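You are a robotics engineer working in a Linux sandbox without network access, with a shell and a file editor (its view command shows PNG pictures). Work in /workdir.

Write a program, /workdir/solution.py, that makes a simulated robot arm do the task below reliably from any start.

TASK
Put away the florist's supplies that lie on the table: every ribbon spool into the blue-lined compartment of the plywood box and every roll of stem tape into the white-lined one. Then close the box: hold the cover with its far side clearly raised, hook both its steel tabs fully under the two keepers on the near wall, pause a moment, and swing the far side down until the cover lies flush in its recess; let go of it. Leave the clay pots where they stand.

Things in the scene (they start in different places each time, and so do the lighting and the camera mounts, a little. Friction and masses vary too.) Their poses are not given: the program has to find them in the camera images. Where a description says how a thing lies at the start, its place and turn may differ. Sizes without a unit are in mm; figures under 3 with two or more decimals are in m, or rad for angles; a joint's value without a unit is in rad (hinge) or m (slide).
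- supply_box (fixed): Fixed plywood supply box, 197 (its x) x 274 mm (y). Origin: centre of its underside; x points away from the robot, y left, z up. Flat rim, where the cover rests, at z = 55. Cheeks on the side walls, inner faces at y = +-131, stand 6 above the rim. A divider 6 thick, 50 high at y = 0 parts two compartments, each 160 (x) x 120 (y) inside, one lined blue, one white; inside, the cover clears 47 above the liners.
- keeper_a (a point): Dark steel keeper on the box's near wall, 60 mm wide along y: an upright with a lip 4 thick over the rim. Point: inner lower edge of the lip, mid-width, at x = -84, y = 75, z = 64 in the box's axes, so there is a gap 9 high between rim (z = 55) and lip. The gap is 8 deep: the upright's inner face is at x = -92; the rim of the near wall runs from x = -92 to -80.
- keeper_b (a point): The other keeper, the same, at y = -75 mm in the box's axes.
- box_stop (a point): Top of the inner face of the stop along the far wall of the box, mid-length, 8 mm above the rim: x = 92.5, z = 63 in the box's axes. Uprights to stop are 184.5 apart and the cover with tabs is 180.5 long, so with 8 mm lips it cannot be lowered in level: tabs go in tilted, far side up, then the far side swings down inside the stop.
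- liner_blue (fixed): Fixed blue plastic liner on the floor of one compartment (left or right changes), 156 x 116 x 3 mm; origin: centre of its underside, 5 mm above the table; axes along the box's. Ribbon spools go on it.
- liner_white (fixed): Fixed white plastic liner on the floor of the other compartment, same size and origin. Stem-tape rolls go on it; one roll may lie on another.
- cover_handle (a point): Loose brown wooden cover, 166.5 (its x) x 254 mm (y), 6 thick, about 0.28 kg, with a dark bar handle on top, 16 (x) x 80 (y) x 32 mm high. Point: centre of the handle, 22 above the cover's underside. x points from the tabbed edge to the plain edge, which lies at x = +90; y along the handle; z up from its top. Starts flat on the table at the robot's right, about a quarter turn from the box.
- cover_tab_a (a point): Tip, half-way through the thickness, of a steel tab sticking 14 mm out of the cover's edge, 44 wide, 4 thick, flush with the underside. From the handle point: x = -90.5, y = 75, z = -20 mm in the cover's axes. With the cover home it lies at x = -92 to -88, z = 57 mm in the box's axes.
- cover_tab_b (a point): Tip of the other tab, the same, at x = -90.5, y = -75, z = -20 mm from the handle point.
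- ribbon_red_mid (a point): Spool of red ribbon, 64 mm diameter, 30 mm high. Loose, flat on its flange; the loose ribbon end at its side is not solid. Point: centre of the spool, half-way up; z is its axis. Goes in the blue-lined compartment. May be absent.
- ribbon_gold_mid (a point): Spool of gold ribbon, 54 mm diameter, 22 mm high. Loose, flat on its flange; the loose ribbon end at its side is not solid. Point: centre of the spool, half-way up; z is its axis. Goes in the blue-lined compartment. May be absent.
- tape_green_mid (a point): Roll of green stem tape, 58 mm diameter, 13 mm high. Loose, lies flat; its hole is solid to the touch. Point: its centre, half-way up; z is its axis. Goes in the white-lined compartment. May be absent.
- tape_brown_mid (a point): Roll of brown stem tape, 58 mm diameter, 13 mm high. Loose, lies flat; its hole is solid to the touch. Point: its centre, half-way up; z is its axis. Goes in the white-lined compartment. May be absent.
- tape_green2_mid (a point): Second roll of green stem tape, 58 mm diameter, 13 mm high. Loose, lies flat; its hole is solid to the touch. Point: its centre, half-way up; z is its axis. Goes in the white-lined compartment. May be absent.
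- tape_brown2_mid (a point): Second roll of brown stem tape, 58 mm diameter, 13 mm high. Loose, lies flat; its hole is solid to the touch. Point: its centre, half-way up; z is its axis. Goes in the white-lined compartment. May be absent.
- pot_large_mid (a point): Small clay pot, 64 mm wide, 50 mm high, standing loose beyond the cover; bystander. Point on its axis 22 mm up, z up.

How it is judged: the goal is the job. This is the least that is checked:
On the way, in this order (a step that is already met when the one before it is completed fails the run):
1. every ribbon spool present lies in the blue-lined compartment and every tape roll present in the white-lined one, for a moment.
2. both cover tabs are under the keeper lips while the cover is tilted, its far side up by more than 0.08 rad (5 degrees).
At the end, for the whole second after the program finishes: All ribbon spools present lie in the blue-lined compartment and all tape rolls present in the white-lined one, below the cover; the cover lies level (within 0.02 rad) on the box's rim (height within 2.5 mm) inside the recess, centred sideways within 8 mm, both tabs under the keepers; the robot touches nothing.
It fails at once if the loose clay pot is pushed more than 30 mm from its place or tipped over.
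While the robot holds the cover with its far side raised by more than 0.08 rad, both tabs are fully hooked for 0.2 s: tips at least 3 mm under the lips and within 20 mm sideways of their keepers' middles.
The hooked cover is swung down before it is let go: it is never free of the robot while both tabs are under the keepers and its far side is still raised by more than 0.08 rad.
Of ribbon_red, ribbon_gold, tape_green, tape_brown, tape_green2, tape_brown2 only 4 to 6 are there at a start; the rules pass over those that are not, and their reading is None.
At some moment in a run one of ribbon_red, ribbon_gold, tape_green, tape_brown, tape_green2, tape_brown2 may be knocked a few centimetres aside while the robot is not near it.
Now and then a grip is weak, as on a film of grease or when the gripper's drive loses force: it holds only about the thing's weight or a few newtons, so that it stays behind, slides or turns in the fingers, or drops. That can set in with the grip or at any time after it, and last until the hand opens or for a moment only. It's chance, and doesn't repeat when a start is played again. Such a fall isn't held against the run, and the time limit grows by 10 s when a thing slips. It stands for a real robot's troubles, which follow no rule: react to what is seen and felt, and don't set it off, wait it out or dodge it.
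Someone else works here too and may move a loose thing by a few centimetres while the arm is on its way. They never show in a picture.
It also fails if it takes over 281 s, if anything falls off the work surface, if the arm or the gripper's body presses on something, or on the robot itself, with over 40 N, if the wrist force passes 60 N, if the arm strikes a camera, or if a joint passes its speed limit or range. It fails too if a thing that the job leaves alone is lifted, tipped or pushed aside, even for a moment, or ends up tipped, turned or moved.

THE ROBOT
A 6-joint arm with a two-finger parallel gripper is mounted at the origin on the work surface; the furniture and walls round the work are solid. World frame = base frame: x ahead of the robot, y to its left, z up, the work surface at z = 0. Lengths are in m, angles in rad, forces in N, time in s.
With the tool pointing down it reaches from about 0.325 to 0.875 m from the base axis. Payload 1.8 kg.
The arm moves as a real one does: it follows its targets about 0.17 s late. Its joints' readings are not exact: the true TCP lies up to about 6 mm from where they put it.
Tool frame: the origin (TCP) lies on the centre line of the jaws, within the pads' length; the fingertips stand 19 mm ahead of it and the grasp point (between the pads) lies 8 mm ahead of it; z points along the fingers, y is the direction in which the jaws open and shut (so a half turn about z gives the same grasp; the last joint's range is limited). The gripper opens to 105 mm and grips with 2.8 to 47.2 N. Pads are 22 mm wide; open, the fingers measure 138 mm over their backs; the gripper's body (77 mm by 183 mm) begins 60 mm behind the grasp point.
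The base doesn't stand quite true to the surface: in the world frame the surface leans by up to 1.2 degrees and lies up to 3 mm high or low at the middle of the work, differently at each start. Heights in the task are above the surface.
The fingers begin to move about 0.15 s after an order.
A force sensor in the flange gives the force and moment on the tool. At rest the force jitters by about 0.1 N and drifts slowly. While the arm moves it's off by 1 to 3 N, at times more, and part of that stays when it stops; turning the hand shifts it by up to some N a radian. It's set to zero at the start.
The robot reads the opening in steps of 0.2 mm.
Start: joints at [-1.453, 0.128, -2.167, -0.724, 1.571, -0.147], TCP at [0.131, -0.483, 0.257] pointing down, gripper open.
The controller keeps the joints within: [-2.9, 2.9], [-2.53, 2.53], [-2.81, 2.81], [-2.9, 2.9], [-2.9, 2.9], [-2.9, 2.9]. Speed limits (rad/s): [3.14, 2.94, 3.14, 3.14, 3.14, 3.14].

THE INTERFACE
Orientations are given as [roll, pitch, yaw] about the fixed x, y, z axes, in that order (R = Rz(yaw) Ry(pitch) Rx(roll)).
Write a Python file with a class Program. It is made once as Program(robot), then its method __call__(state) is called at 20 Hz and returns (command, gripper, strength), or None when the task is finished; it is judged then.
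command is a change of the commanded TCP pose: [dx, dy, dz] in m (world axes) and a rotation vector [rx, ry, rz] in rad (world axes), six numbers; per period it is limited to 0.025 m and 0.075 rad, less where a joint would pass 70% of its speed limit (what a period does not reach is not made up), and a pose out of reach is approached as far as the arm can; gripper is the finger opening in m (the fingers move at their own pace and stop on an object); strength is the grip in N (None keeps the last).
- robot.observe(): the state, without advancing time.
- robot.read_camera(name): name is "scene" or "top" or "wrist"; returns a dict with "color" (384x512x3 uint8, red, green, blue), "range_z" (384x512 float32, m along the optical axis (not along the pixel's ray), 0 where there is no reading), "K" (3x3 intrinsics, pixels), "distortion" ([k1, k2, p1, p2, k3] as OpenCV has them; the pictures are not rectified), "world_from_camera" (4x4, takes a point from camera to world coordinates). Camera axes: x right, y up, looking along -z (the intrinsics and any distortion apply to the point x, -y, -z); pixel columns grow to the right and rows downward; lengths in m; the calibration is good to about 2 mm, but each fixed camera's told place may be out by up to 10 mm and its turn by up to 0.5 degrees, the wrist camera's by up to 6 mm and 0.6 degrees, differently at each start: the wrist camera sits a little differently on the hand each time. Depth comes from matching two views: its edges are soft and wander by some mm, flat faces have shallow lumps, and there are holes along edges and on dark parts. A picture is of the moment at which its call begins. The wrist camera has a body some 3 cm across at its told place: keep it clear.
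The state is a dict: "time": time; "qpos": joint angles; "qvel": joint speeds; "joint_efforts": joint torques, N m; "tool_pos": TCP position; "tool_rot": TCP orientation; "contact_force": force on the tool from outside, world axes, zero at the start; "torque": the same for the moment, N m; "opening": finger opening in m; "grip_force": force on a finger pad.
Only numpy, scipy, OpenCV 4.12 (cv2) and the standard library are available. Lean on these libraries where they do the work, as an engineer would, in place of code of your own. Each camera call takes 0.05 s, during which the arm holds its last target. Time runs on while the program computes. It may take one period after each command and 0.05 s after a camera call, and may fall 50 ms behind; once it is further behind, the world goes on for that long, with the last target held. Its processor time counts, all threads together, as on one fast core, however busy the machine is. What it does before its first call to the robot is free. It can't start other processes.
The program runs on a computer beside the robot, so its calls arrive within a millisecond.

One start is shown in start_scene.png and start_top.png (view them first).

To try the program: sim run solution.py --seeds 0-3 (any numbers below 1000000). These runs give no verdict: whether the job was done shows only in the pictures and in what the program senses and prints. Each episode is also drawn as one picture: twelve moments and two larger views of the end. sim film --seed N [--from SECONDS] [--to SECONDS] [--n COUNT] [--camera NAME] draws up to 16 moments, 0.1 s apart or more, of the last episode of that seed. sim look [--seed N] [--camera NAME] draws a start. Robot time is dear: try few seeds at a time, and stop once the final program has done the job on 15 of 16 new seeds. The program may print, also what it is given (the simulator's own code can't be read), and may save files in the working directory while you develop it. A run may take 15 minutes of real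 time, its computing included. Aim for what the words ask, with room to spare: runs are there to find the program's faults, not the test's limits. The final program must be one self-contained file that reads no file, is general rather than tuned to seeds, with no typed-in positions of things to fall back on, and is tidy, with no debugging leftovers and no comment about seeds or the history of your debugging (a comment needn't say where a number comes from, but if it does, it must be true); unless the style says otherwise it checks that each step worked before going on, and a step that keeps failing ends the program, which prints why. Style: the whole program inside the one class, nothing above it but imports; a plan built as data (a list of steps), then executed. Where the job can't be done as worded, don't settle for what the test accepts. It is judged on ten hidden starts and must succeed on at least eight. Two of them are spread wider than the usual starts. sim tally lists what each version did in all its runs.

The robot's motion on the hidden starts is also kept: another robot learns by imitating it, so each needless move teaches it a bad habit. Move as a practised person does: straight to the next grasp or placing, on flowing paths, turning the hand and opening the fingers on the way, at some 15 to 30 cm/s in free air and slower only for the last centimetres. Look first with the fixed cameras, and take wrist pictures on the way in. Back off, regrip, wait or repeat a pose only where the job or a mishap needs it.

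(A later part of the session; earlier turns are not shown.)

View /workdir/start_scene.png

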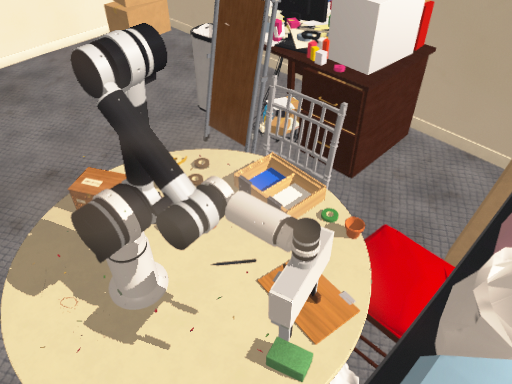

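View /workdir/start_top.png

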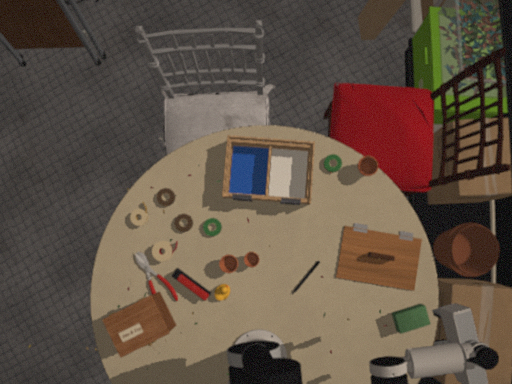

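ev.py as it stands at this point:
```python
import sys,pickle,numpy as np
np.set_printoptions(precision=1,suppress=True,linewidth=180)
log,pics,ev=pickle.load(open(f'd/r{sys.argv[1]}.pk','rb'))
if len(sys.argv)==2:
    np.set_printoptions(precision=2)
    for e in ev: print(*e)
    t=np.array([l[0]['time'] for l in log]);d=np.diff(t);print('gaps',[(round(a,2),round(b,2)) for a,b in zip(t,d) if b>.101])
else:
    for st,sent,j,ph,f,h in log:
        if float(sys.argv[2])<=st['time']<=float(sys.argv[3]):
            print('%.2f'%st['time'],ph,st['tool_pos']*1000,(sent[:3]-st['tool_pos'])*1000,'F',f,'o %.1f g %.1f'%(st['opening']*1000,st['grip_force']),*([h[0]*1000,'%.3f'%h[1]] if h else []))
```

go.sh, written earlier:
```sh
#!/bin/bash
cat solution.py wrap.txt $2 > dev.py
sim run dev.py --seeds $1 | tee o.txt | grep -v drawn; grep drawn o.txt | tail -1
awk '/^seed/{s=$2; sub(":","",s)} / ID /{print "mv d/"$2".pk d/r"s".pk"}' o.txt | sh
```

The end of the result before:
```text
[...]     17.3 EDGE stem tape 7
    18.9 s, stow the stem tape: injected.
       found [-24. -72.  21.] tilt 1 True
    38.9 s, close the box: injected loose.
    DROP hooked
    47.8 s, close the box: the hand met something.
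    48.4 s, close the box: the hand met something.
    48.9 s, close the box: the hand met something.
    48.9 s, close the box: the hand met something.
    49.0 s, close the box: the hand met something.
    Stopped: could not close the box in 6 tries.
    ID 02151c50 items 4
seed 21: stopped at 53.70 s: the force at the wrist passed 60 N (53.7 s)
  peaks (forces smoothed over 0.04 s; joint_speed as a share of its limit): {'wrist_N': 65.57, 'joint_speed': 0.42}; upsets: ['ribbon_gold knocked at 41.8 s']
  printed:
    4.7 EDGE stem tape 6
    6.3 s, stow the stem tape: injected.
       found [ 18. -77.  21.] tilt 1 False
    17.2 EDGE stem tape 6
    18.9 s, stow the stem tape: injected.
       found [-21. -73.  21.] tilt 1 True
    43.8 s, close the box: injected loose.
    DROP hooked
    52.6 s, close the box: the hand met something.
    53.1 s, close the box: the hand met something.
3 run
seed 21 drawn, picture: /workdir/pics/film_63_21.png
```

```bash
cd /workdir; python3 ev.py 8 | tail -32; python3 ev.py 8 46.6 49.1; python3 ev.py 0 | tail -42 | head -24;python3 ev.py 0 47.5 54 | awk 'NR%4==0'
```

```text
33.9   cover [-4.1 -0.4  0.3] [-0.8  -0.27  0.72]
34.6   cover [ 0.1 -3.1 -0. ] [ 0.04 -0.01 -0.48]
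35.25 _grip
35.7   gripped 15.9 tipz 11.5 [ 0.3  0.6 -0.3] 44.98311638832092
35.7 _carry_cover
35.7 _unhook
38.8   cover [ 0.7  2.7 -0.2] [0.08 0.03 0.1 ]
38.9 _hook
38.9 _back_off_cover
38.9 _unhook
41.75 _back_off
41.75 _release
42.15 _find_cover
42.55   cover [ 0.5 -0.1 -1.7] [ 0.06 -3.01  0.41]
42.55 _take_cover
42.85   cover [ 0.7 -0.8  0.1] [ 0.08  0.02 -0.55]
43.55   cover [ 0.3 -1.2 -0. ] [-0.09 -0.1  -0.41]
44.15 _grip
44.6   gripped 15.9 tipz 71.7 [ 0.2  0.1 -0.9] 44.874000549316406
44.6 _carry_cover
44.6 _unhook
45.0   cover [-0.2  1.2 -0.3] [0.   0.04 0.21]
45.1 _hook
47.8 _back_off_cover
47.8 _unhook
48.35 _back_off_cover
48.35 _unhook
48.85 _back_off_cover
48.85 _unhook
48.9 _back_off_cover
48.9 _unhook
gaps [(np.float64(0.0), np.float64(0.2))]
46.60 _hook [551.6 -28.3 102.4] [-4.9 -0.  -0.2] F [-0.   1.2  0.9] o 15.9 g 44.9 [-75.5  -0.4   2.4] 0.197
46.65 _hook [550.3 -28.4 102.1] [-4.8 -0.  -0.2] F [0.2 1.  0.6] o 15.9 g 44.9 [-76.8  -0.4   2.2] 0.197
46.70 _hook [548.9 -28.5 101.9] [-4.7 -0.  -0.1] F [0.2 1.2 0.4] o 15.9 g 44.9 [-78.2  -0.4   1.9] 0.197
46.75 _hook [547.7 -28.6 101.6] [-4.7 -0.  -0. ] F [0.5 0.8 0.3] o 15.9 g 44.9 [-79.4  -0.4   1.7] 0.197
46.80 _hook [546.4 -28.7 101.4] [-4.7 -0.   0. ] F [ 0.1  0.6 -0.1] o 15.9 g 44.9 [-80.7  -0.4   1.4] 0.197
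46.85 _hook [545.2 -28.8 101.3] [-4.7 -0.  -0.1] F [-0.9  0.6 -0. ] o 15.9 g 44.9 [-81.9  -0.4   1.3] 0.197
46.90 _hook [544.1 -28.9 101.6] [-4.8  0.  -0.5] F [-0.4  0.8  0.2] o 15.9 g 44.9 [-83.   -0.5   1.5] 0.198
46.95 _hook [543.  -29.1 101.8] [-4.9  0.  -0.9] F [-0.1  1.1  0.1] o 15.9 g 44.9 [-84.1  -0.5   1.7] 0.198
47.00 _hook [541.9 -29.2 102. ] [-5.   0.1 -1.3] F [0.1 0.7 0.4] o 15.9 g 44.9 [-85.2  -0.6   1.8] 0.199
47.05 _hook [540.7 -29.3 102. ] [-4.9  0.1 -1.5] F [-0.1  0.4  0.3] o 15.9 g 44.9 [-86.3  -0.6   1.8] 0.199
47.10 _hook [539.5 -29.5 102. ] [-4.6  0.1 -1.5] F [-0.   0.5  0.5] o 15.9 g 44.9 [-87.5  -0.6   1.7] 0.200
47.15 _hook [538.3 -29.6 101.8] [-4.3  0.2 -1.5] F [0.1 0.9 1. ] o 15.9 g 44.9 [-88.7  -0.6   1.5] 0.200
47.20 _hook [537.2 -29.7 101.7] [-3.9  0.2 -1.4] F [0.1 0.5 0.2] o 15.9 g 44.9 [-89.9  -0.6   1.3] 0.200
47.25 _hook [536.1 -29.8 101.5] [-3.5  0.3 -1.4] F [-0.1  0.7 -0.2] o 15.9 g 44.9 [-90.9  -0.6   1.2] 0.200
47.30 _hook [535.2 -29.9 101.4] [-3.2  0.3 -1.4] F [ 1.1  0.4 -0.1] o 15.9 g 44.9 [-91.8  -0.6   1.1] 0.200
47.35 _hook [534.8 -30.  101.8] [-3.3  0.4 -1.8] F [0.3 0.7 3.5] o 19.9 g 0.0 [-92.2  -0.8   1.3] 0.201
47.40 _hook [534.2 -30.  101.8] [-3.4  0.3 -2. ] F [-0.2  1.   3.2] o 27.5 g 0.0 [-92.7  -0.7   1.3] 0.202
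47.45 _hook [533.4 -30.1 101.6] [-3.2  0.4 -1.9] F [-0.2  0.4  3.3] o 35.2 g 0.0 [-93.6  -0.7   1.1] 0.202
47.50 _hook [532.6 -30.1 101.4] [-3.   0.3 -1.7] F [-0.4  0.6  3.1] o 38.4 g 0.0 [-94.4  -0.7   0.9] 0.201
47.55 _hook [531.9 -30.2 101.3] [-2.8  0.3 -1.7] F [-0.5  0.9  2.9] o 39.4 g 0.0 [-95.1  -0.7   0.8] 0.201
47.60 _hook [531.2 -30.2 101.2] [-2.6  0.4 -1.6] F [-0.   1.1  3.2] o 39.8 g 0.0 [-95.8  -0.7   0.7] 0.201
47.65 _hook [530.6 -30.3 101.1] [-2.2  0.4 -1.6] F [0.1 0.7 3.5] o 40.0 g 0.0 [-96.4  -0.7   0.6] 0.201
47.70 _hook [530.  -30.4 101. ] [-1.9  0.4 -1.5] F [-0.   0.6  3.1] o 40.0 g 0.0 [-97.   -0.7   0.5] 0.201
47.75 _hook [529.5 -30.4 101. ] [-1.5  0.5 -1.5] F [0.7 0.1 2.3] o 35.8 g 1.5 [-97.5  -0.7   0.5] 0.201
47.80 _unhook [531.6 -30.2 103.7] [2.5 0.2 0.9] F [0. 0. 0.] o 28.3 g 14.2 [-94.9  -0.7   2.3] 0.212
47.85 _unhook [534.2 -30.  107.5] [-0.4 -0.1 -3.2] F [16.7  2.1  7.7] o 19.7 g 22.9 [-91.6  -0.8   4.9] 0.226
47.90 _unhook [535.6 -30.  109.5] [-1.8 -0.1 -5.6] F [-1.1  5.2 -2.4] o 15.1 g 44.3 [-89.9  -1.    6.5] 0.232
47.95 _unhook [535.5 -30.  109.9] [-1.   0.  -6.3] F [-2.9  4.4 -2.5] o 15.1 g 43.9 [-90.1  -1.    7. ] 0.232
48.00 _unhook [535.5 -30.  110. ] [ 0.1  0.1 -6.6] F [-6.1  3.9 -3.2] o 15.1 g 43.8 [-90.2  -1.    7.2] 0.230
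48.05 _unhook [535.6 -30.  109.8] [ 1.6  0.3 -6.7] F [-7.9  4.9 -4.1] o 15.1 g 43.8 [-90.2  -1.    7.2] 0.228
48.10 _unhook [535.8 -30.  109.4] [ 3.8  0.5 -6.3] F [-9.5  6.1 -4.5] o 15.1 g 44.0 [-90.1  -1.    7. ] 0.226
48.15 _unhook [536.2 -30.2 108.8] [ 6.5  1.  -5.6] F [-12.    5.3  -4.3] o 15.1 g 44.2 [-89.8  -1.1   6.6] 0.223
48.20 _unhook [536.7 -30.4 107.9] [ 9.2  1.5 -4.5] F [-16.    4.2  -6.1] o 15.1 g 44.6 [-89.5  -1.3   6.1] 0.218
48.25 _unhook [537.3 -31.2 107. ] [11.8  2.5 -3.4] F [-21.2   1.6  -6.8] o 15.1 g 44.9 [-89.3  -2.1   5.5] 0.213
48.30 _unhook [538.1 -32.  105.9] [14.3  3.6 -2.1] F [-26.7  -0.7  -9.4] o 15.1 g 45.2 [-88.9  -2.9   4.9] 0.207
48.35 _unhook [539.6 -32.7 105.2] [-2.6 -0.1 -0.9] F [0. 0. 0.] o 15.1 g 45.3 [-87.6  -3.6   4.6] 0.203
48.40 _unhook [542.6 -33.2 105.4] [-5.1  0.4 -1.1] F [-4.4 -0.9  2.5] o 15.1 g 45.4 [-84.7  -4.2   5. ] 0.202
48.45 _unhook [542.8 -33.3 104.9] [-4.4  0.6 -0.4] F [-13.3   2.2   4.5] o 15.1 g 45.6 [-84.7  -4.4   4.7] 0.199
48.50 _unhook [542.6 -33.3 104.9] [-2.8  0.6 -0.2] F [1.8 0.6 0.2] o 15.1 g 45.2 [-84.8  -4.3   4.7] 0.199
48.55 _unhook [542.  -33.2 105.2] [-0.3  0.7 -0.2] F [1.6 0.4 1. ] o 15.1 g 45.1 [-85.3  -4.2   4.8] 0.200
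48.60 _unhook [541.2 -33.  105.1] [3.1 0.7 0.1] F [ 1.  -0.1  0.5] o 15.1 g 45.2 [-86.1  -4.    4.8] 0.201
48.65 _unhook [541.  -32.9 105. ] [6.1 0.9 0.5] F [ 0.9 -0.5  0.1] o 15.1 g 45.2 [-86.4  -3.9   4.7] 0.200
48.70 _unhook [541.  -32.9 105. ] [9.2 1.2 0.7] F [ 1.1 -0.2  0.5] o 15.1 g 45.2 [-86.4  -3.9   4.7] 0.200
48.75 _unhook [541.  -32.9 105. ] [12.4  1.5  0.9] F [-0.2  0.2  1. ] o 15.1 g 45.3 [-86.4  -3.9   4.7] 0.200
48.80 _unhook [541.9 -33.1 104.6] [14.7  1.9  1.5] F [-0.7  2.   0.8] o 15.1 g 45.4 [-85.5  -4.1   4.5] 0.198
48.85 _unhook [543.2 -33.3 103.9] [-2.8  0.6  1.5] F [0. 0. 0.] o 15.1 g 46.7 [-84.5  -4.4   4.2] 0.194
48.90 _unhook [543.8 -33.3 102.9] [-2.4  0.1  2.3] F [0. 0. 0.] o 15.3 g 48.7 [-84.2  -4.3   3.6] 0.188
48.95 _unhook [543.8 -33.3 102.9] [-2.1  0.1  2. ] F [ 11.4  -0.6 -18.8] o 15.3 g 47.3 [-84.2  -4.3   3.7] 0.187
49.00 _unhook [543.7 -33.3 103.3] [-2.   0.1  1.7] F [ 38.4  -4.5 -38.9] o 15.1 g 46.2 [-84.3  -4.3   4.1] 0.187
43.05   cover [-10.3   3.8   0.4] [0.33 0.13 0.82]
43.75   cover [ 0.5 -1.1  0.1] [ 0.11  0.03 -0.14]
44.4 _grip
44.85   gripped 15.9 tipz 11.1 [-0.3  0.1 -0.1] 44.99877333641052
44.85 _carry_cover
44.85 _unhook
47.45   cover [-0.1 -0.1 -0.2] [0.01 0.07 0.07]
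47.55 _hook
47.55 _back_off_cover
47.55 _unhook
50.4 _back_off
50.4 _release
50.8 _find_cover
51.2   cover [ 0.7  0.7 -1.8] [ 0.94 -3.18  0.03]
51.2 _take_cover
51.5   cover [-0.1  0.2  0.1] [-0.03 -0.01  0.13]
52.2   cover [-0.2 -0.3  0.1] [-0.07 -0.01 -0.14]
52.8 _grip
53.25   gripped 15.9 tipz 71.8 [-0.5  0.2 -0. ] 44.99906837940216
53.25 _carry_cover
53.25 _unhook
53.65   cover [ -0.1  -0.8 -17.2] [-0.02 -0.41  0.07]
53.65 _back_off_cover
53.65 _unhook
47.70 _unhook [563.  -28.7 142.6] [15.1 16.6  5.6] F [-0.  -1.6  0.8] o 15.9 g 45.0 [-48.1  -6.7  41.4] 0.176
47.90 _unhook [570.2 -13.2 139. ] [ 7.9  1.  17.9] F [ 1.5 -1.6 -0.3] o 15.9 g 45.0 [-46.6  -0.3  43.2] 0.111
48.10 _unhook [573.8 -11.9 151.2] [ 4.4 -0.3  7.2] F [ 1.2 -2.3  1. ] o 15.9 g 45.0 [-46.4   0.   62.6] 0.029
48.30 _unhook [574.1 -11.9 154.1] [ 4.  -0.2  4.3] F [ 0.5 -2.5  1.6] o 15.9 g 45.0 [-47.   -0.2  68.1] -0.000
48.50 _unhook [576.5 -12.3 156.6] [1.6 0.2 0. ] F [-0.6 -0.7  0.5] o 15.9 g 45.0 [-44.5  -0.5  70.5] 0.001
48.70 _unhook [577.2 -12.5 157.5] [ 0.9  0.3 -7.6] F [-0.5 -0.3  0.3] o 15.9 g 45.0 [-43.7  -0.6  71.3] 0.003
48.90 _unhook [579.7 -12.8 155.6] [ -1.6   0.7 -13.7] F [-0.4 -0.5  0.8] o 15.9 g 45.0 [-40.9  -0.7  68.6] 0.011
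49.10 _unhook [581.1 -13.1 145.8] [ -3.    0.9 -11.9] F [ 0.1 -0.7  0.5] o 15.9 g 45.0 [-39.4  -0.8  58.8] 0.011
49.30 _unhook [579.2 -12.8 135.8] [-1.   0.6 -9.9] F [ 0.1 -0.4  1.1] o 15.9 g 45.0 [-41.5  -0.9  49.2] 0.007
49.50 _unhook [578.6 -12.7 127.4] [-0.4  0.6 -9.5] F [-0.2 -0.9  0.6] o 15.9 g 45.0 [-42.1  -1.   40.9] 0.006
49.70 _unhook [578.3 -12.6 119.1] [-0.2  0.5 -9.2] F [-0.2 -0.9  1.1] o 15.9 g 45.0 [-42.3  -1.1  32.7] 0.005
49.90 _unhook [578.3 -12.6 111.1] [-0.1  0.5 -9.2] F [-0.3 -0.5  0.6] o 15.9 g 45.0 [-42.3  -1.2  24.6] 0.005
50.10 _unhook [578.2 -12.6 103.1] [-0.1  0.5 -9.2] F [ 0.4 -0.1  0.5] o 15.9 g 45.0 [-42.3  -1.3  16.6] 0.005
50.30 _unhook [578.3 -12.6  95.1] [-0.1  0.5 -9.2] F [-0.7 -0.9  1.5] o 15.9 g 45.0 [-42.2  -1.3   8.6] 0.005
50.50 _release [581.1 -13.   92. ] [-1.8  0.3  2.6] F [-9.2  0.2 26.3] o 15.9 g 45.5
50.70 _release [579.3 -12.8  91.1] [-0.1  0.  15.7] F [-0.4 -0.1 -0.9] o 28.5 g 0.0
50.90 _find_cover [577.1 -12.5 104.3] [ 2.3 -0.8 37.1] F [-0.4 -0.2 -0.3] o 29.9 g 0.0
51.10 _find_cover [575.4 -12.2 135.5] [ 4.2 -1.7 14.5] F [-0.1 -0.2  0.1] o 50.7 g 0.0
51.35 _take_cover [577.5 -12.5 148.7] [ 0.2 -1.4 17.6] F [ 0.1  0.1 -0.5] o 88.6 g 0.0
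51.60 _take_cover [577.6 -11.8 176.4] [-4.6 -2.3 28.8] F [ 0.1  0.3 -0. ] o 71.0 g 0.0
51.80 _take_cover [577.  -12.6 206.6] [ -2.5  -1.1 -30.1] F [ 0.1 -0.1  0.6] o 58.3 g 0.0
52.00 _take_cover [576.8 -13.3 186.1] [ -0.   -0.1 -47.2] F [ 0.8 -0.1  0.5] o 50.0 g 0.0
52.20 _take_cover [577.9 -13.5 146.2] [  0.4   0.2 -32.4] F [ 0.1  0.7 -1.7] o 50.0 g 0.0
52.45 _take_cover [579.4 -13.7 118.6] [ -0.3   0.4 -17.8] F [ 0.2 -0.2  0.3] o 50.0 g 0.0
52.65 _take_cover [579.7 -13.8 103.9] [ -0.1   0.3 -12.7] F [ 0.7  0.6 -0.6] o 50.0 g 0.0
52.85 _grip [579.3 -13.7  92.5] [ 0.4  0.2 -3. ] F [ 0.8  0.3 -0.8] o 50.0 g 0.0
53.05 _grip [579.5 -13.7  90.6] [ 0.2  0.3 -1. ] F [ 0.2  0.1 -0.5] o 38.2 g 0.0
53.25 _unhook [579.6 -13.7  90.8] [0.  0.3 0. ] F [-0.5  0.2 -0. ] o 15.9 g 45.0 [-38.7  -0.6  -0.8] 0.067
53.45 _unhook [579.6 -13.8  90.9] [ 0.   0.3 21.6] F [ 0.4 -0.  -0.5] o 15.9 g 6.3 [-38.7  -0.6  -0.7] 0.067
53.65 _unhook [577.9 -13.5 107.9] [ 1.  -0.  34.9] F [0. 0. 0.] o 15.9 g 6.2 [-39.5  -1.1  -0.9] 0.067
53.90 _find_cover [578.9 -13.6 141.1] [-0.8  0.3  7.4] F [-0.1 -0.2  0.7] o 0.4 g 0.0
```

```bash
cd /workdir && wc -l solution.py && sed -n 1,480p solution.py
```

```bash
cd /workdir && sed -n 480,900p solution.py
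```

```bash
cd /workdir && sed -n 900,1400p solution.py
```

```bash
cd /workdir && cat go.sh wrap.txt inj4.txt conly.txt ed.py ev.py; sim tally
```

```text
1416 solution.py
from collections import deque
from itertools import product
from types import SimpleNamespace

import cv2
import numpy as np
from scipy.spatial import cKDTree
from scipy.spatial.transform import Rotation


class Program:
    """Stows the ribbon spools and tape rolls, then hooks the cover on and swings it shut.

    The top camera gives the layout and the plan. The wrist camera, calibrated on the
    fingers that it sees, gives exact poses on the way in. Steps are generators that yield
    one command a period. A "frame" is a 4x4 transform; a hand "pose" is the vector
    [x, y, z, tilt about x, tilt about y, yaw], with the yaw not wrapped.
    """

    class Mishap(Exception):
        """A step did not work."""

    class Contact(Mishap):
        """The hand met something."""

    class Item:
        """A spool or roll. `top` is a frame on the centre of its upper face."""

        def __init__(self, kind, top):
            self.kind, self.top = kind, top
            self.exact = False      # `top` is from the wrist camera
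            self.real = False       # it has been gripped, so it is no trick of the top view
            self.stowed = False
            self.spot = None        # where it is to go, in the box's axes
            self.moves = 0          # how often it has been moved to make room

    # Supplies: liner they belong on, radius, height.
    KINDS = {"red ribbon": ("blue", 0.032, 0.030),
             "gold ribbon": ("blue", 0.027, 0.022),
             "stem tape": ("white", 0.029, 0.013)}

    # Box, in its own axes.
    LINER_Z, LINER_Y, RIM_Z, UPRIGHT_X = 0.008, 0.063, 0.055, -0.092
    # Cover, from its handle point: lower edge of the tab tips, top face, handle thickness.
    TAB_TIP, COVER_TOP, HANDLE = (-0.0905, 0.0, -0.022), -0.016, 0.016
    # Hand: fingertips ahead of the TCP, widest opening, last joint's usable range.
    FINGERTIP, WIDEST, WRIST_RANGE = 0.019, 0.105, 2.75

    PERIOD, LAG = 0.05, 0.21      # the control period; how late the hand is after an order
    FAST, BRISK, SLOW, CREEP, TURN_RATE = 0.28, 0.2, 0.065, 0.025, 1.25
    TRAVEL_Z = 0.128        # TCP over the table: what is carried clears the keepers
    LOOK_Z = 0.15           # TCP over the table when searching
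    HOOK_TILT, RUN_UP_X = 0.2, -0.035
    ITEM_GRIP, COVER_GRIP = 15.0, 45.0
    COVER_REDNESS = 0.115   # in the wrist camera: the table and the plywood stay below it
    FEWEST_ITEMS, MOST_ITEMS = 4, 6
    TRIES = 6

    def __init__(self, robot):
        cv2.setNumThreads(1)
        self.robot = robot
        self.state = None
        self.rays = {}
        self.box_faces = self._box_model()
        self.cover_faces = self._cover_model()
        self.walls = self._wall_points()
        self.script = self._run()

    def __call__(self, state):
        self.state = state
        return next(self.script, None)

    # ------------------------------------------------------------------ plan

    def _make_plan(self):
        """A step is (name, actions, what to do after a mishap, arguments). After a mishap
        it begins again at its first action; an action that returns True ends it early."""
        return self._stow_steps(self.items) + [
            ("close the box", [self._find_cover, self._take_cover, self._carry_cover,
                               self._hook, self._swing_down, self._check_closed],
             self._back_off_cover, ())]

    def _stow_steps(self, items):
        """One step an item, beginning with the one nearest the hand."""
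        order = sorted(items, key=lambda item: np.linalg.norm(item.top[:2, 3] - self.ref[:2]))
        actions = [self._find_item, self._pick, self._place, self._check_placed]
        return [(f"stow the {item.kind}", actions, self._back_off, (item,)) for item in order]

    def _run(self):
        self._start()
        try:
            self._survey()
        except self.Mishap as why:
            print(f"Stopped: {why}.")
            return
        self.plan = self._make_plan()
        while self.plan:
            name, actions, recover, args = self.plan.pop(0)
            self.carried = None     # where the thing in the hand last was
            for self.attempt in range(self.TRIES):
                try:
                    if self.attempt:
                        yield from recover()
                    for action in actions:
                        if (yield from action(*args)):
                            break
                    break
                except self.Mishap as why:
                    print(f"{self.state['time']:.1f} s, {name}: {why}.")
            else:
                print(f"Stopped: could not {name} in {self.TRIES} tries.")
                return
        yield from self._arrive(0.005)
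        print("Done: the supplies are stowed and the box is closed.")

    def _start(self):
        self.ref = self._pose(self._tool(), self.state["tool_rot"][2])
        self.home, self.goal, self.sent = self.ref.copy(), self.ref.copy(), self.ref.copy()
        self.trail = deque([self.ref] * 12, maxlen=12)
        self.speed, self.round_base, self.owed = self.FAST, False, 0
        self.orders, self.trim, self.trimming = deque(maxlen=8), np.zeros(3), False
        self.jaws, self.strength = self.WIDEST, self.ITEM_GRIP
        self.held = self.held_width = None      # the thing's frame in the hand, its width
        self.rest_force, self.force_limit = np.zeros(3), None
        self.wrist_zero = (self.state["qpos"][5] + self.ref[5]
                           - np.arctan2(self.ref[1], self.ref[0]))
        self.mount, self.mount_fixes, self.top_shift = None, [], np.zeros(3)
        self.box_info = np.zeros((6, 6))
        self.box_seen = self.hooked = False

    def _survey(self):
        """Calibrates the wrist camera and finds everything with the top camera."""
        self._calibrate(self._picture("wrist"))
        view = self._picture("top", shots=2)
        self.top_table = self._fit_table(view, np.eye(4), 0.004)
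        self.table = self.top_table.copy()
        self.box = self._box_from_top(view)
        self.blue_side = self._blue_side(view)
        self.cover = self._cover_from_top(view)
        if self.cover is None:
            raise self.Mishap("the cover is not in sight")
        self.items = self._items_from_top(view)
        if not self.items:
            raise self.Mishap("no supplies are in sight")
        self.clutter = self._other_things(view, self.items)

    def _back_off(self):
        """After a mishap: lets go of what is still held and rises straight up."""
        self._aim(self.ref, self.BRISK)
        self.trimming = False
        if self.jaws == 0 and (self.held is not None or self.state["grip_force"] > 0.5):
            yield from self._release(min(self.state["opening"] + 0.014, self.WIDEST))
        self.held = None
        self._guard(np.inf)
        yield from self._move(self._raised(self.ref, self.LOOK_Z), self.FAST)
        self._guard(None, rezero=True)
        self.jaws = 0.09

    def _view_from_above(self, place):
        """A wrist view from well above a place."""
        pose = np.array([*place, 0, 0, self.ref[5]])
        if not self._wrist_allows(place, pose[5]):
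            pose[5] = np.arctan2(place[1], place[0])
        yield from self._move(self._raised(pose, self.LOOK_Z), self.FAST)
        yield from self._arrive(0.03)
        yield from self._wait(0.1)
        return (yield from self._look())

    def _clear_top_view(self):
        """A top view with the arm swung aside, back to where it started."""
        yield from self._move(self.home, self.FAST)
        yield from self._arrive(0.03)
        return self._picture("top", shots=2)

    # -------------------------------------------------------------- supplies

    def _find_item(self, item):
        """After a mishap, finds the item again. True if nothing is left to do about it."""
        if not self.attempt:
            return False
        place = (item.top if self.carried is None else self.carried)[:3, 3]
        self.carried = None
        for _ in range(2):
            view = yield from self._view_from_above(place)
            self._fit_box(view)
            self.table = self._fit_table(view, self.table, 0.002)
            top = self._stray_disc(item, view)
            if top is not None:
                item.top, item.exact = top, True
                item.stowed = self._lies_well(item)
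                return item.stowed
            standing = self._standing_disc(item, view)
            if standing is None:
                return (yield from self._find_from_top(item))
            place = yield from self._topple(item, *standing)
        item.top = self._frame(place)
        raise self.Mishap("it stood on its edge")

    def _find_from_top(self, item):
        """Looks for the item all over the table. True if there never was such an item."""
        if self.attempt > 2 and not item.real and len(self.items) > self.FEWEST_ITEMS:
            print(f"What was taken for a {item.kind} from above is none.")
            self.items = [other for other in self.items if other is not item]
            return True
        view = yield from self._clear_top_view()
        known = [other for other in self.items if other is not item and not other.stowed]
        for seen in self._items_from_top(view):
            if self.KINDS[seen.kind][0] == self.KINDS[item.kind][0] and all(
                    np.linalg.norm((seen.top - other.top)[:2, 3]) > 0.04 for other in known):
                item.kind, item.top, item.exact = seen.kind, seen.top, False
                for other in known:     # it could be one of them, and this one still missing
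                    other.real |= item.real
                return False
        new = self._other_things(view, known)
        new = new[(cKDTree(self.clutter).query(new)[0] > 0.02) & (new[:, 2] < 0.075)]
        crowd = cKDTree(new).query_ball_point(new, 0.025, return_length=True)
        item.top = self._frame(new[crowd.argmax()]) if np.any(crowd > 25) else self.box.copy()
        raise self.Mishap("it is not to be seen on the table")

    def _way_out(self, place):
        """The level shift that takes a place to the middle line of its compartment or, on the
        table, away from the table's edge and the nearest other thing."""
        if self._over_box(place):
            x, y, z = self._in_box(place)
            middle = (np.clip(x, -0.035, 0.035), np.copysign(self.LINER_Y, y), z)
            return self._apply(self.box, middle) - place
        things = np.vstack([self.clutter, self._apply(self.box, self.walls)])[:, :2]
        away = place[:2] - things[np.linalg.norm(things - place[:2], axis=1).argmin()]
        way = away * 0.003 / (away @ away) ** 1.5 - place[:2]
        return np.r_[0.025 * way / np.linalg.norm(way), 0]

    def _topple(self, item, peak, axis):
        """Lays down an item that stands on its edge; returns where it should fall. A thin
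        one is pulled over from on top; a wide one, which would slide, is pushed from beside."""
        _, radius, height = self.KINDS[item.kind]
        inward = -self._in_box(peak) * (1, 0, 0) if self._over_box(peak) else np.zeros(3)
        axis = np.copysign(1, axis @ (self._way_out(peak) + self.box[:3, :3] @ inward)) * axis
        if height / radius < 0.5 or self._over_box(peak) and self._in_box(peak)[2] < 0.067:
            yield from self._stroke(peak, axis * (height + 0.015), press=True)
        else:
            beside = peak - axis * (height / 2 + 0.025) - (0, 0, 0.006)
            yield from self._stroke(beside, axis * 0.06, press=False)
        return peak + axis * radius

    def _stroke(self, point, way, press):
        """Sets the closed fingertips at a point, pressing on it or not, and draws them along."""
        pose = np.array([*point[:2], point[2] + self.FINGERTIP, 0, 0, self._box_yaw()])
        self.jaws = 0.002
        yield from self._move(self._raised(pose, self.TRAVEL_Z), self.BRISK)
        yield from self._move(self._lifted(pose, 0.012), self.SLOW)
        yield from self._arrive(0.006)
        self._guard(3.5, rezero=True)
        try:
            yield from self._move(self._lifted(pose, -0.008 * press), self.CREEP / 2)
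            yield from self._wait(0.3)
        except self.Contact:
            if not press:
                raise
        self._guard(25.0)
        yield from self._move(self.ref + np.r_[way - (0, 0, 0.001 * press), 0, 0, 0], 0.04)
        yield from self._wait(0.3)
        self._guard(np.inf)
        yield from self._move(self._raised(self.ref, self.TRAVEL_Z), self.BRISK)
        self._guard(None, rezero=True)
        self.jaws = 0.09
        yield from self._arrive(0.02)

    def _lies_well(self, item):
        """Whether a dropped item is in its compartment, under the rim and out of the way."""
        liner, radius, _ = self.KINDS[item.kind]
        top = np.linalg.inv(self.box) @ item.top
        (x, y, z), lean = top[:3, 3], np.hypot(*top[:2, 2])
        more = any(self.KINDS[other.kind][0] == liner for other in self.items
                   if other is not item and not other.stowed)
        return (abs(x) < 0.06 and abs(y - self._liner_y(item)) < 0.04
                and z + radius * lean < self.RIM_Z - 0.003
                and (not more or lean < 0.1 and abs(x) > 0.02))

    def _pick(self, item):
        """Grips the item across its diameter, looking at it twice on the way in."""
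        _, radius, height = self.KINDS[item.kind]
        grasp, _ = self._grasp(item, self.clutter, self._box_yaw(), 0.018)
        yield from self._move(self._raised(grasp, self.TRAVEL_Z), self.FAST, short=0.03)

        for _ in range(4):
            view = yield from self._look()
            self._calibrate(view)
            self._locate(item, view)
            near = self._obstacles(view)
            if self.top_shift.any():
                near = np.vstack([near, self.clutter])
            grasp, room = self._grasp(item, near, grasp[5], 0.014)
            way = self._way_out(item.top[:3, 3])
            if room < 0.002 and np.linalg.norm(way) > 0.005:    # draw it into the open first
                yield from self._stroke(item.top[:3, 3], way, press=True)
                item.top[:3, 3] += way
                continue
            awkward = room < 0.006 or self._over_box(item.top[:3, 3], 0.02) or item.top[2, 2] < 0.98
            speed = 0.035 if awkward else self.SLOW
            yield from self._move(self._raised(grasp, self.TRAVEL_Z), self.FAST)
            hover = self._lifted(grasp, height + 0.012)
            if awkward:
                hover[2] = max(hover[2], self._raised(grasp, self.TRAVEL_Z - 0.035)[2])
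            yield from self._move(hover, self.BRISK)
            self._guard(10.0)
            self._aim(grasp, speed)
            yield from self._arrive(height + 0.045)
            expected = item.top[:3, 3].copy()
            self._locate(item, (yield from self._look()))
            if np.linalg.norm(item.top[:3, 3] - expected) < 0.006:
                break
            self._halt()
            self._guard(None)
            yield from self._move(self._raised(self.ref, self.TRAVEL_Z), self.BRISK)
        else:
            raise self.Mishap("it keeps moving, or there is no room to grip it")

        grasp[:3] += item.top[:3, 3] - expected
        yield from self._move(grasp, speed)
        yield from self._arrive(0.006)
        yield from self._grip(2 * radius, self.ITEM_GRIP, item.top)
        self.held[1, 3] = 0.0
        item.real = True

    def _grasp(self, item, points, liked_yaw, liked_room):
        """The grasp that clears the neighbours with the least turning, and the room that
        it leaves round the fingers. Sets the jaws' opening for it."""
        _, radius, height = self.KINDS[item.kind]
        axis = item.top[:3, 2]
        centre = item.top[:3, 3] - axis * height / 2
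        depth = min(height / 2 - 0.001, 0.011)
        yaws = liked_yaw + np.radians(np.arange(-90, 91, 5))
        if axis[2] < 0.98:      # leaning: the jaws must close along its level diameter
            depth = 0.008
            yaws = yaws[np.abs(np.sin(yaws - np.arctan2(axis[1], axis[0]))) < 0.2]
        allowed = self._wrist_allows(centre, yaws)
        yaws = np.where(allowed, yaws, yaws - np.pi * np.sign(yaws))

        turn = np.linspace(0, 2 * np.pi, 50)
        circle = np.c_[np.cos(turn), np.sin(turn), 0 * turn]
        points = np.vstack([points, self._apply(self.box, self.walls)]
                           + [self._apply(other.top, circle * self.KINDS[other.kind][1])
                              for other in self.items if other is not item])
        local = self._apply(np.linalg.inv(item.top), points)
        own = (np.hypot(local[:, 0], local[:, 1]) < radius + 0.007) & (local[:, 2] < 0.008)
        points = points[~own] - centre
        points = points[(np.hypot(*points[:, :2].T) < 0.13) & (points[:, 2] > -depth)]
        x = np.abs(np.outer(np.cos(yaws), points[:, 0]) + np.outer(np.sin(yaws), points[:, 1]))
        y = np.abs(np.outer(np.sin(yaws), points[:, 0]) - np.outer(np.cos(yaws), points[:, 1]))
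        tall = points[:, 2] > 0.068 - depth     # these could meet the gripper's body
        options = []
        for spare in (0.028, 0.02, 0.012):
            opening = 2 * radius + spare
            room = np.hypot(np.maximum(x - np.where(tall, 0.039, 0.011), 0),
                            np.maximum(y - np.where(tall, 0.092, opening / 2 + 0.017), 0))
            room = np.sort(np.c_[room, np.ones((len(yaws), 3))], axis=1)[:, 2]
            cost = (np.abs(yaws - liked_yaw) + 25 * (0.028 - spare)
                    + 1.5e4 * np.maximum(liked_room - room, 0) ** 2)
            options.append((cost.min(), yaws[cost.argmin()], room[cost.argmin()], opening))
        _, yaw, room, self.jaws = min(options)
        return np.array([*centre[:2], centre[2] - depth + self.FINGERTIP, 0, 0, yaw]), room

    def _place(self, item):
        """Carries the item to its compartment, measuring the box, what is in it and the grip
        on the way in. True if the item had to be put back to make room first."""
        origin = self.ref.copy()
        item.spot = self._free_spot(item)
        yield from self._move(self._raised(self.ref, self.TRAVEL_Z), self.FAST)
        for short in (0.02, 0.0, 0.0):
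            if item.spot is None:
                break
            yield from self._move(self._raised(self._release_pose(item), self.TRAVEL_Z),
                                  self.FAST, short)
            view = yield from self._look()
            self._fit_box(view)
            if self.box_seen:
                self._measure_held_disc(item, view)
                self._follow_stowed(item, view)
                item.spot = self._free_spot(item)
                break
            yield from self._arrive(0.02)
        else:
            raise self.Mishap("the box is not where it was seen")
        if item.spot is not None:
            yield from self._set_down(item, self._release_pose(item))
            return False
        blocker = min(self._mates(item), key=lambda other: abs(self._in_box(other.top[:3, 3])[0]))
        blocker.stowed, blocker.moves = False, blocker.moves + 1
        if blocker.moves > 2:
            raise self.Mishap("there is no room in its compartment")
        yield from self._set_down(item, origin)
        yield from self._move(self._raised(self.ref, self.TRAVEL_Z), self.FAST)
        self.plan[:0] = self._stow_steps([blocker]) + self._stow_steps([item])
        return True

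    def _set_down(self, item, pose):
        yield from self._move(self._raised(pose, self.TRAVEL_Z), self.FAST)
        yield from self._move(self._lifted(pose, 0.02), self.BRISK)
        self._guard(9.0)
        try:
            yield from self._move(pose, self.SLOW)
            yield from self._arrive(0.004)
        except self.Contact:
            if self.state["tool_pos"][2] > pose[2] + 0.025:
                raise
        yield from self._release(2 * self.KINDS[item.kind][1] + 0.012, self._recheck_table(item))

    def _release_pose(self, item):
        """The hand pose that stands the held item on its spot."""
        _, radius, height = self.KINDS[item.kind]
        upright = abs(self.held[2, 2])
        rise = height / 2 * upright + radius * np.sqrt(max(0.0, 1 - upright ** 2))
        tool = self.box @ self._frame(item.spot + (0, 0, rise), (np.pi, 0, 0))
        centre = self._apply(self.held, (0, 0, -height / 2))
        return self._pose(tool @ self._frame(-centre), self._box_yaw())

    def _check_placed(self, item):
        _, radius, height = self.KINDS[item.kind]
        yield from self._move(self._raised(self.ref, self.TRAVEL_Z), self.FAST, short=0.02)
        expected = self.box @ self._frame(item.spot + (0, 0, height))
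        top, score = self._match_disc((yield from self._look()), expected, radius, 0.015)
        if score < 0.4:
            raise self.Mishap("it does not lie where it was put")
        item.top, item.stowed = top, True
        yield from self._move(self.goal, self.FAST)

    def _liner_y(self, item):
        return self.LINER_Y * self.blue_side * (1 if self.KINDS[item.kind][0] == "blue" else -1)

    def _mates(self, item):
        """What is already stowed in the item's compartment."""
        return [other for other in self.items if other.stowed
                and self.KINDS[other.kind][0] == self.KINDS[item.kind][0]]

    def _free_spot(self, item):
        """Where the item's underside is to go, in the box's axes: on the liner if there is
        room, else on another; the far end first. None if there is no such place."""
        _, radius, height = self.KINDS[item.kind]
        mates = [(*self._in_box(mate.top[:3, 3]), self.KINDS[mate.kind][1], mate.top[2, 2] > 0.99)
                 for mate in self._mates(item)]
        options = []
        for x, aside in product(np.linspace(-0.045, 0.045, 31), (0, -0.004, 0.004)):
            y = self._liner_y(item) + aside
            below = [(mz, np.hypot(mx - x, my - y), level) for mx, my, mz, size, level in mates
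                     if np.hypot(mx - x, my - y) < size + radius + 0.003]
            z = max((top for top, _, _ in below), default=self.LINER_Z)
            off = min((off if level else 1.0 for top, off, level in below if top > z - 0.003),
                      default=0.0)
            if off < 0.021 and z + height < self.RIM_Z - 0.003:
                cost = (round((z - self.LINER_Z) / 0.013) + 2 * off + 3 * abs(aside)
                        + abs(abs(x) - 0.039) - 0.1 * x + 100 * max(0, off - 0.012))
                options.append((cost, x, y, z))
        return np.array(min(options)[1:]) if options else None

    def _recheck_table(self, placed):
        """Follows what has been moved since the last top view, and plans for anything new."""
        view = self._picture("top")
        loose = [item for item in self.items if not item.stowed and item is not placed]
        seen = []
        for kind in self.KINDS:
            seen += self._items_from_top(view, [kind], least=0.55)
            yield from self._tick()
        pairs = [(np.linalg.norm((item.top - disc.top)[:2, 3]), item, disc)
                 for item, disc in product(loose, seen)]
        for apart, item, disc in sorted(pairs, key=lambda pair: pair[0]):
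            alike = self.KINDS[item.kind][0] == self.KINDS[disc.kind][0]
            if item in loose and disc in seen and (apart < 0.03 or apart < 0.12 and alike):
                loose.remove(item)
                seen.remove(disc)
                if apart > 0.02:
                    item.top, item.exact = disc.top, False
        new = [disc for disc in seen if all(np.linalg.norm((disc.top - item.top)[:2, 3]) > 0.04
                                            for item in self.items if item is not placed)]
        if len(self.items) + len(new) <= self.MOST_ITEMS:
            self.items += new
            self.plan[:0] = self._stow_steps(new)
        cover = self._cover_from_top(view)
        if cover is not None:
            self.cover = cover
```

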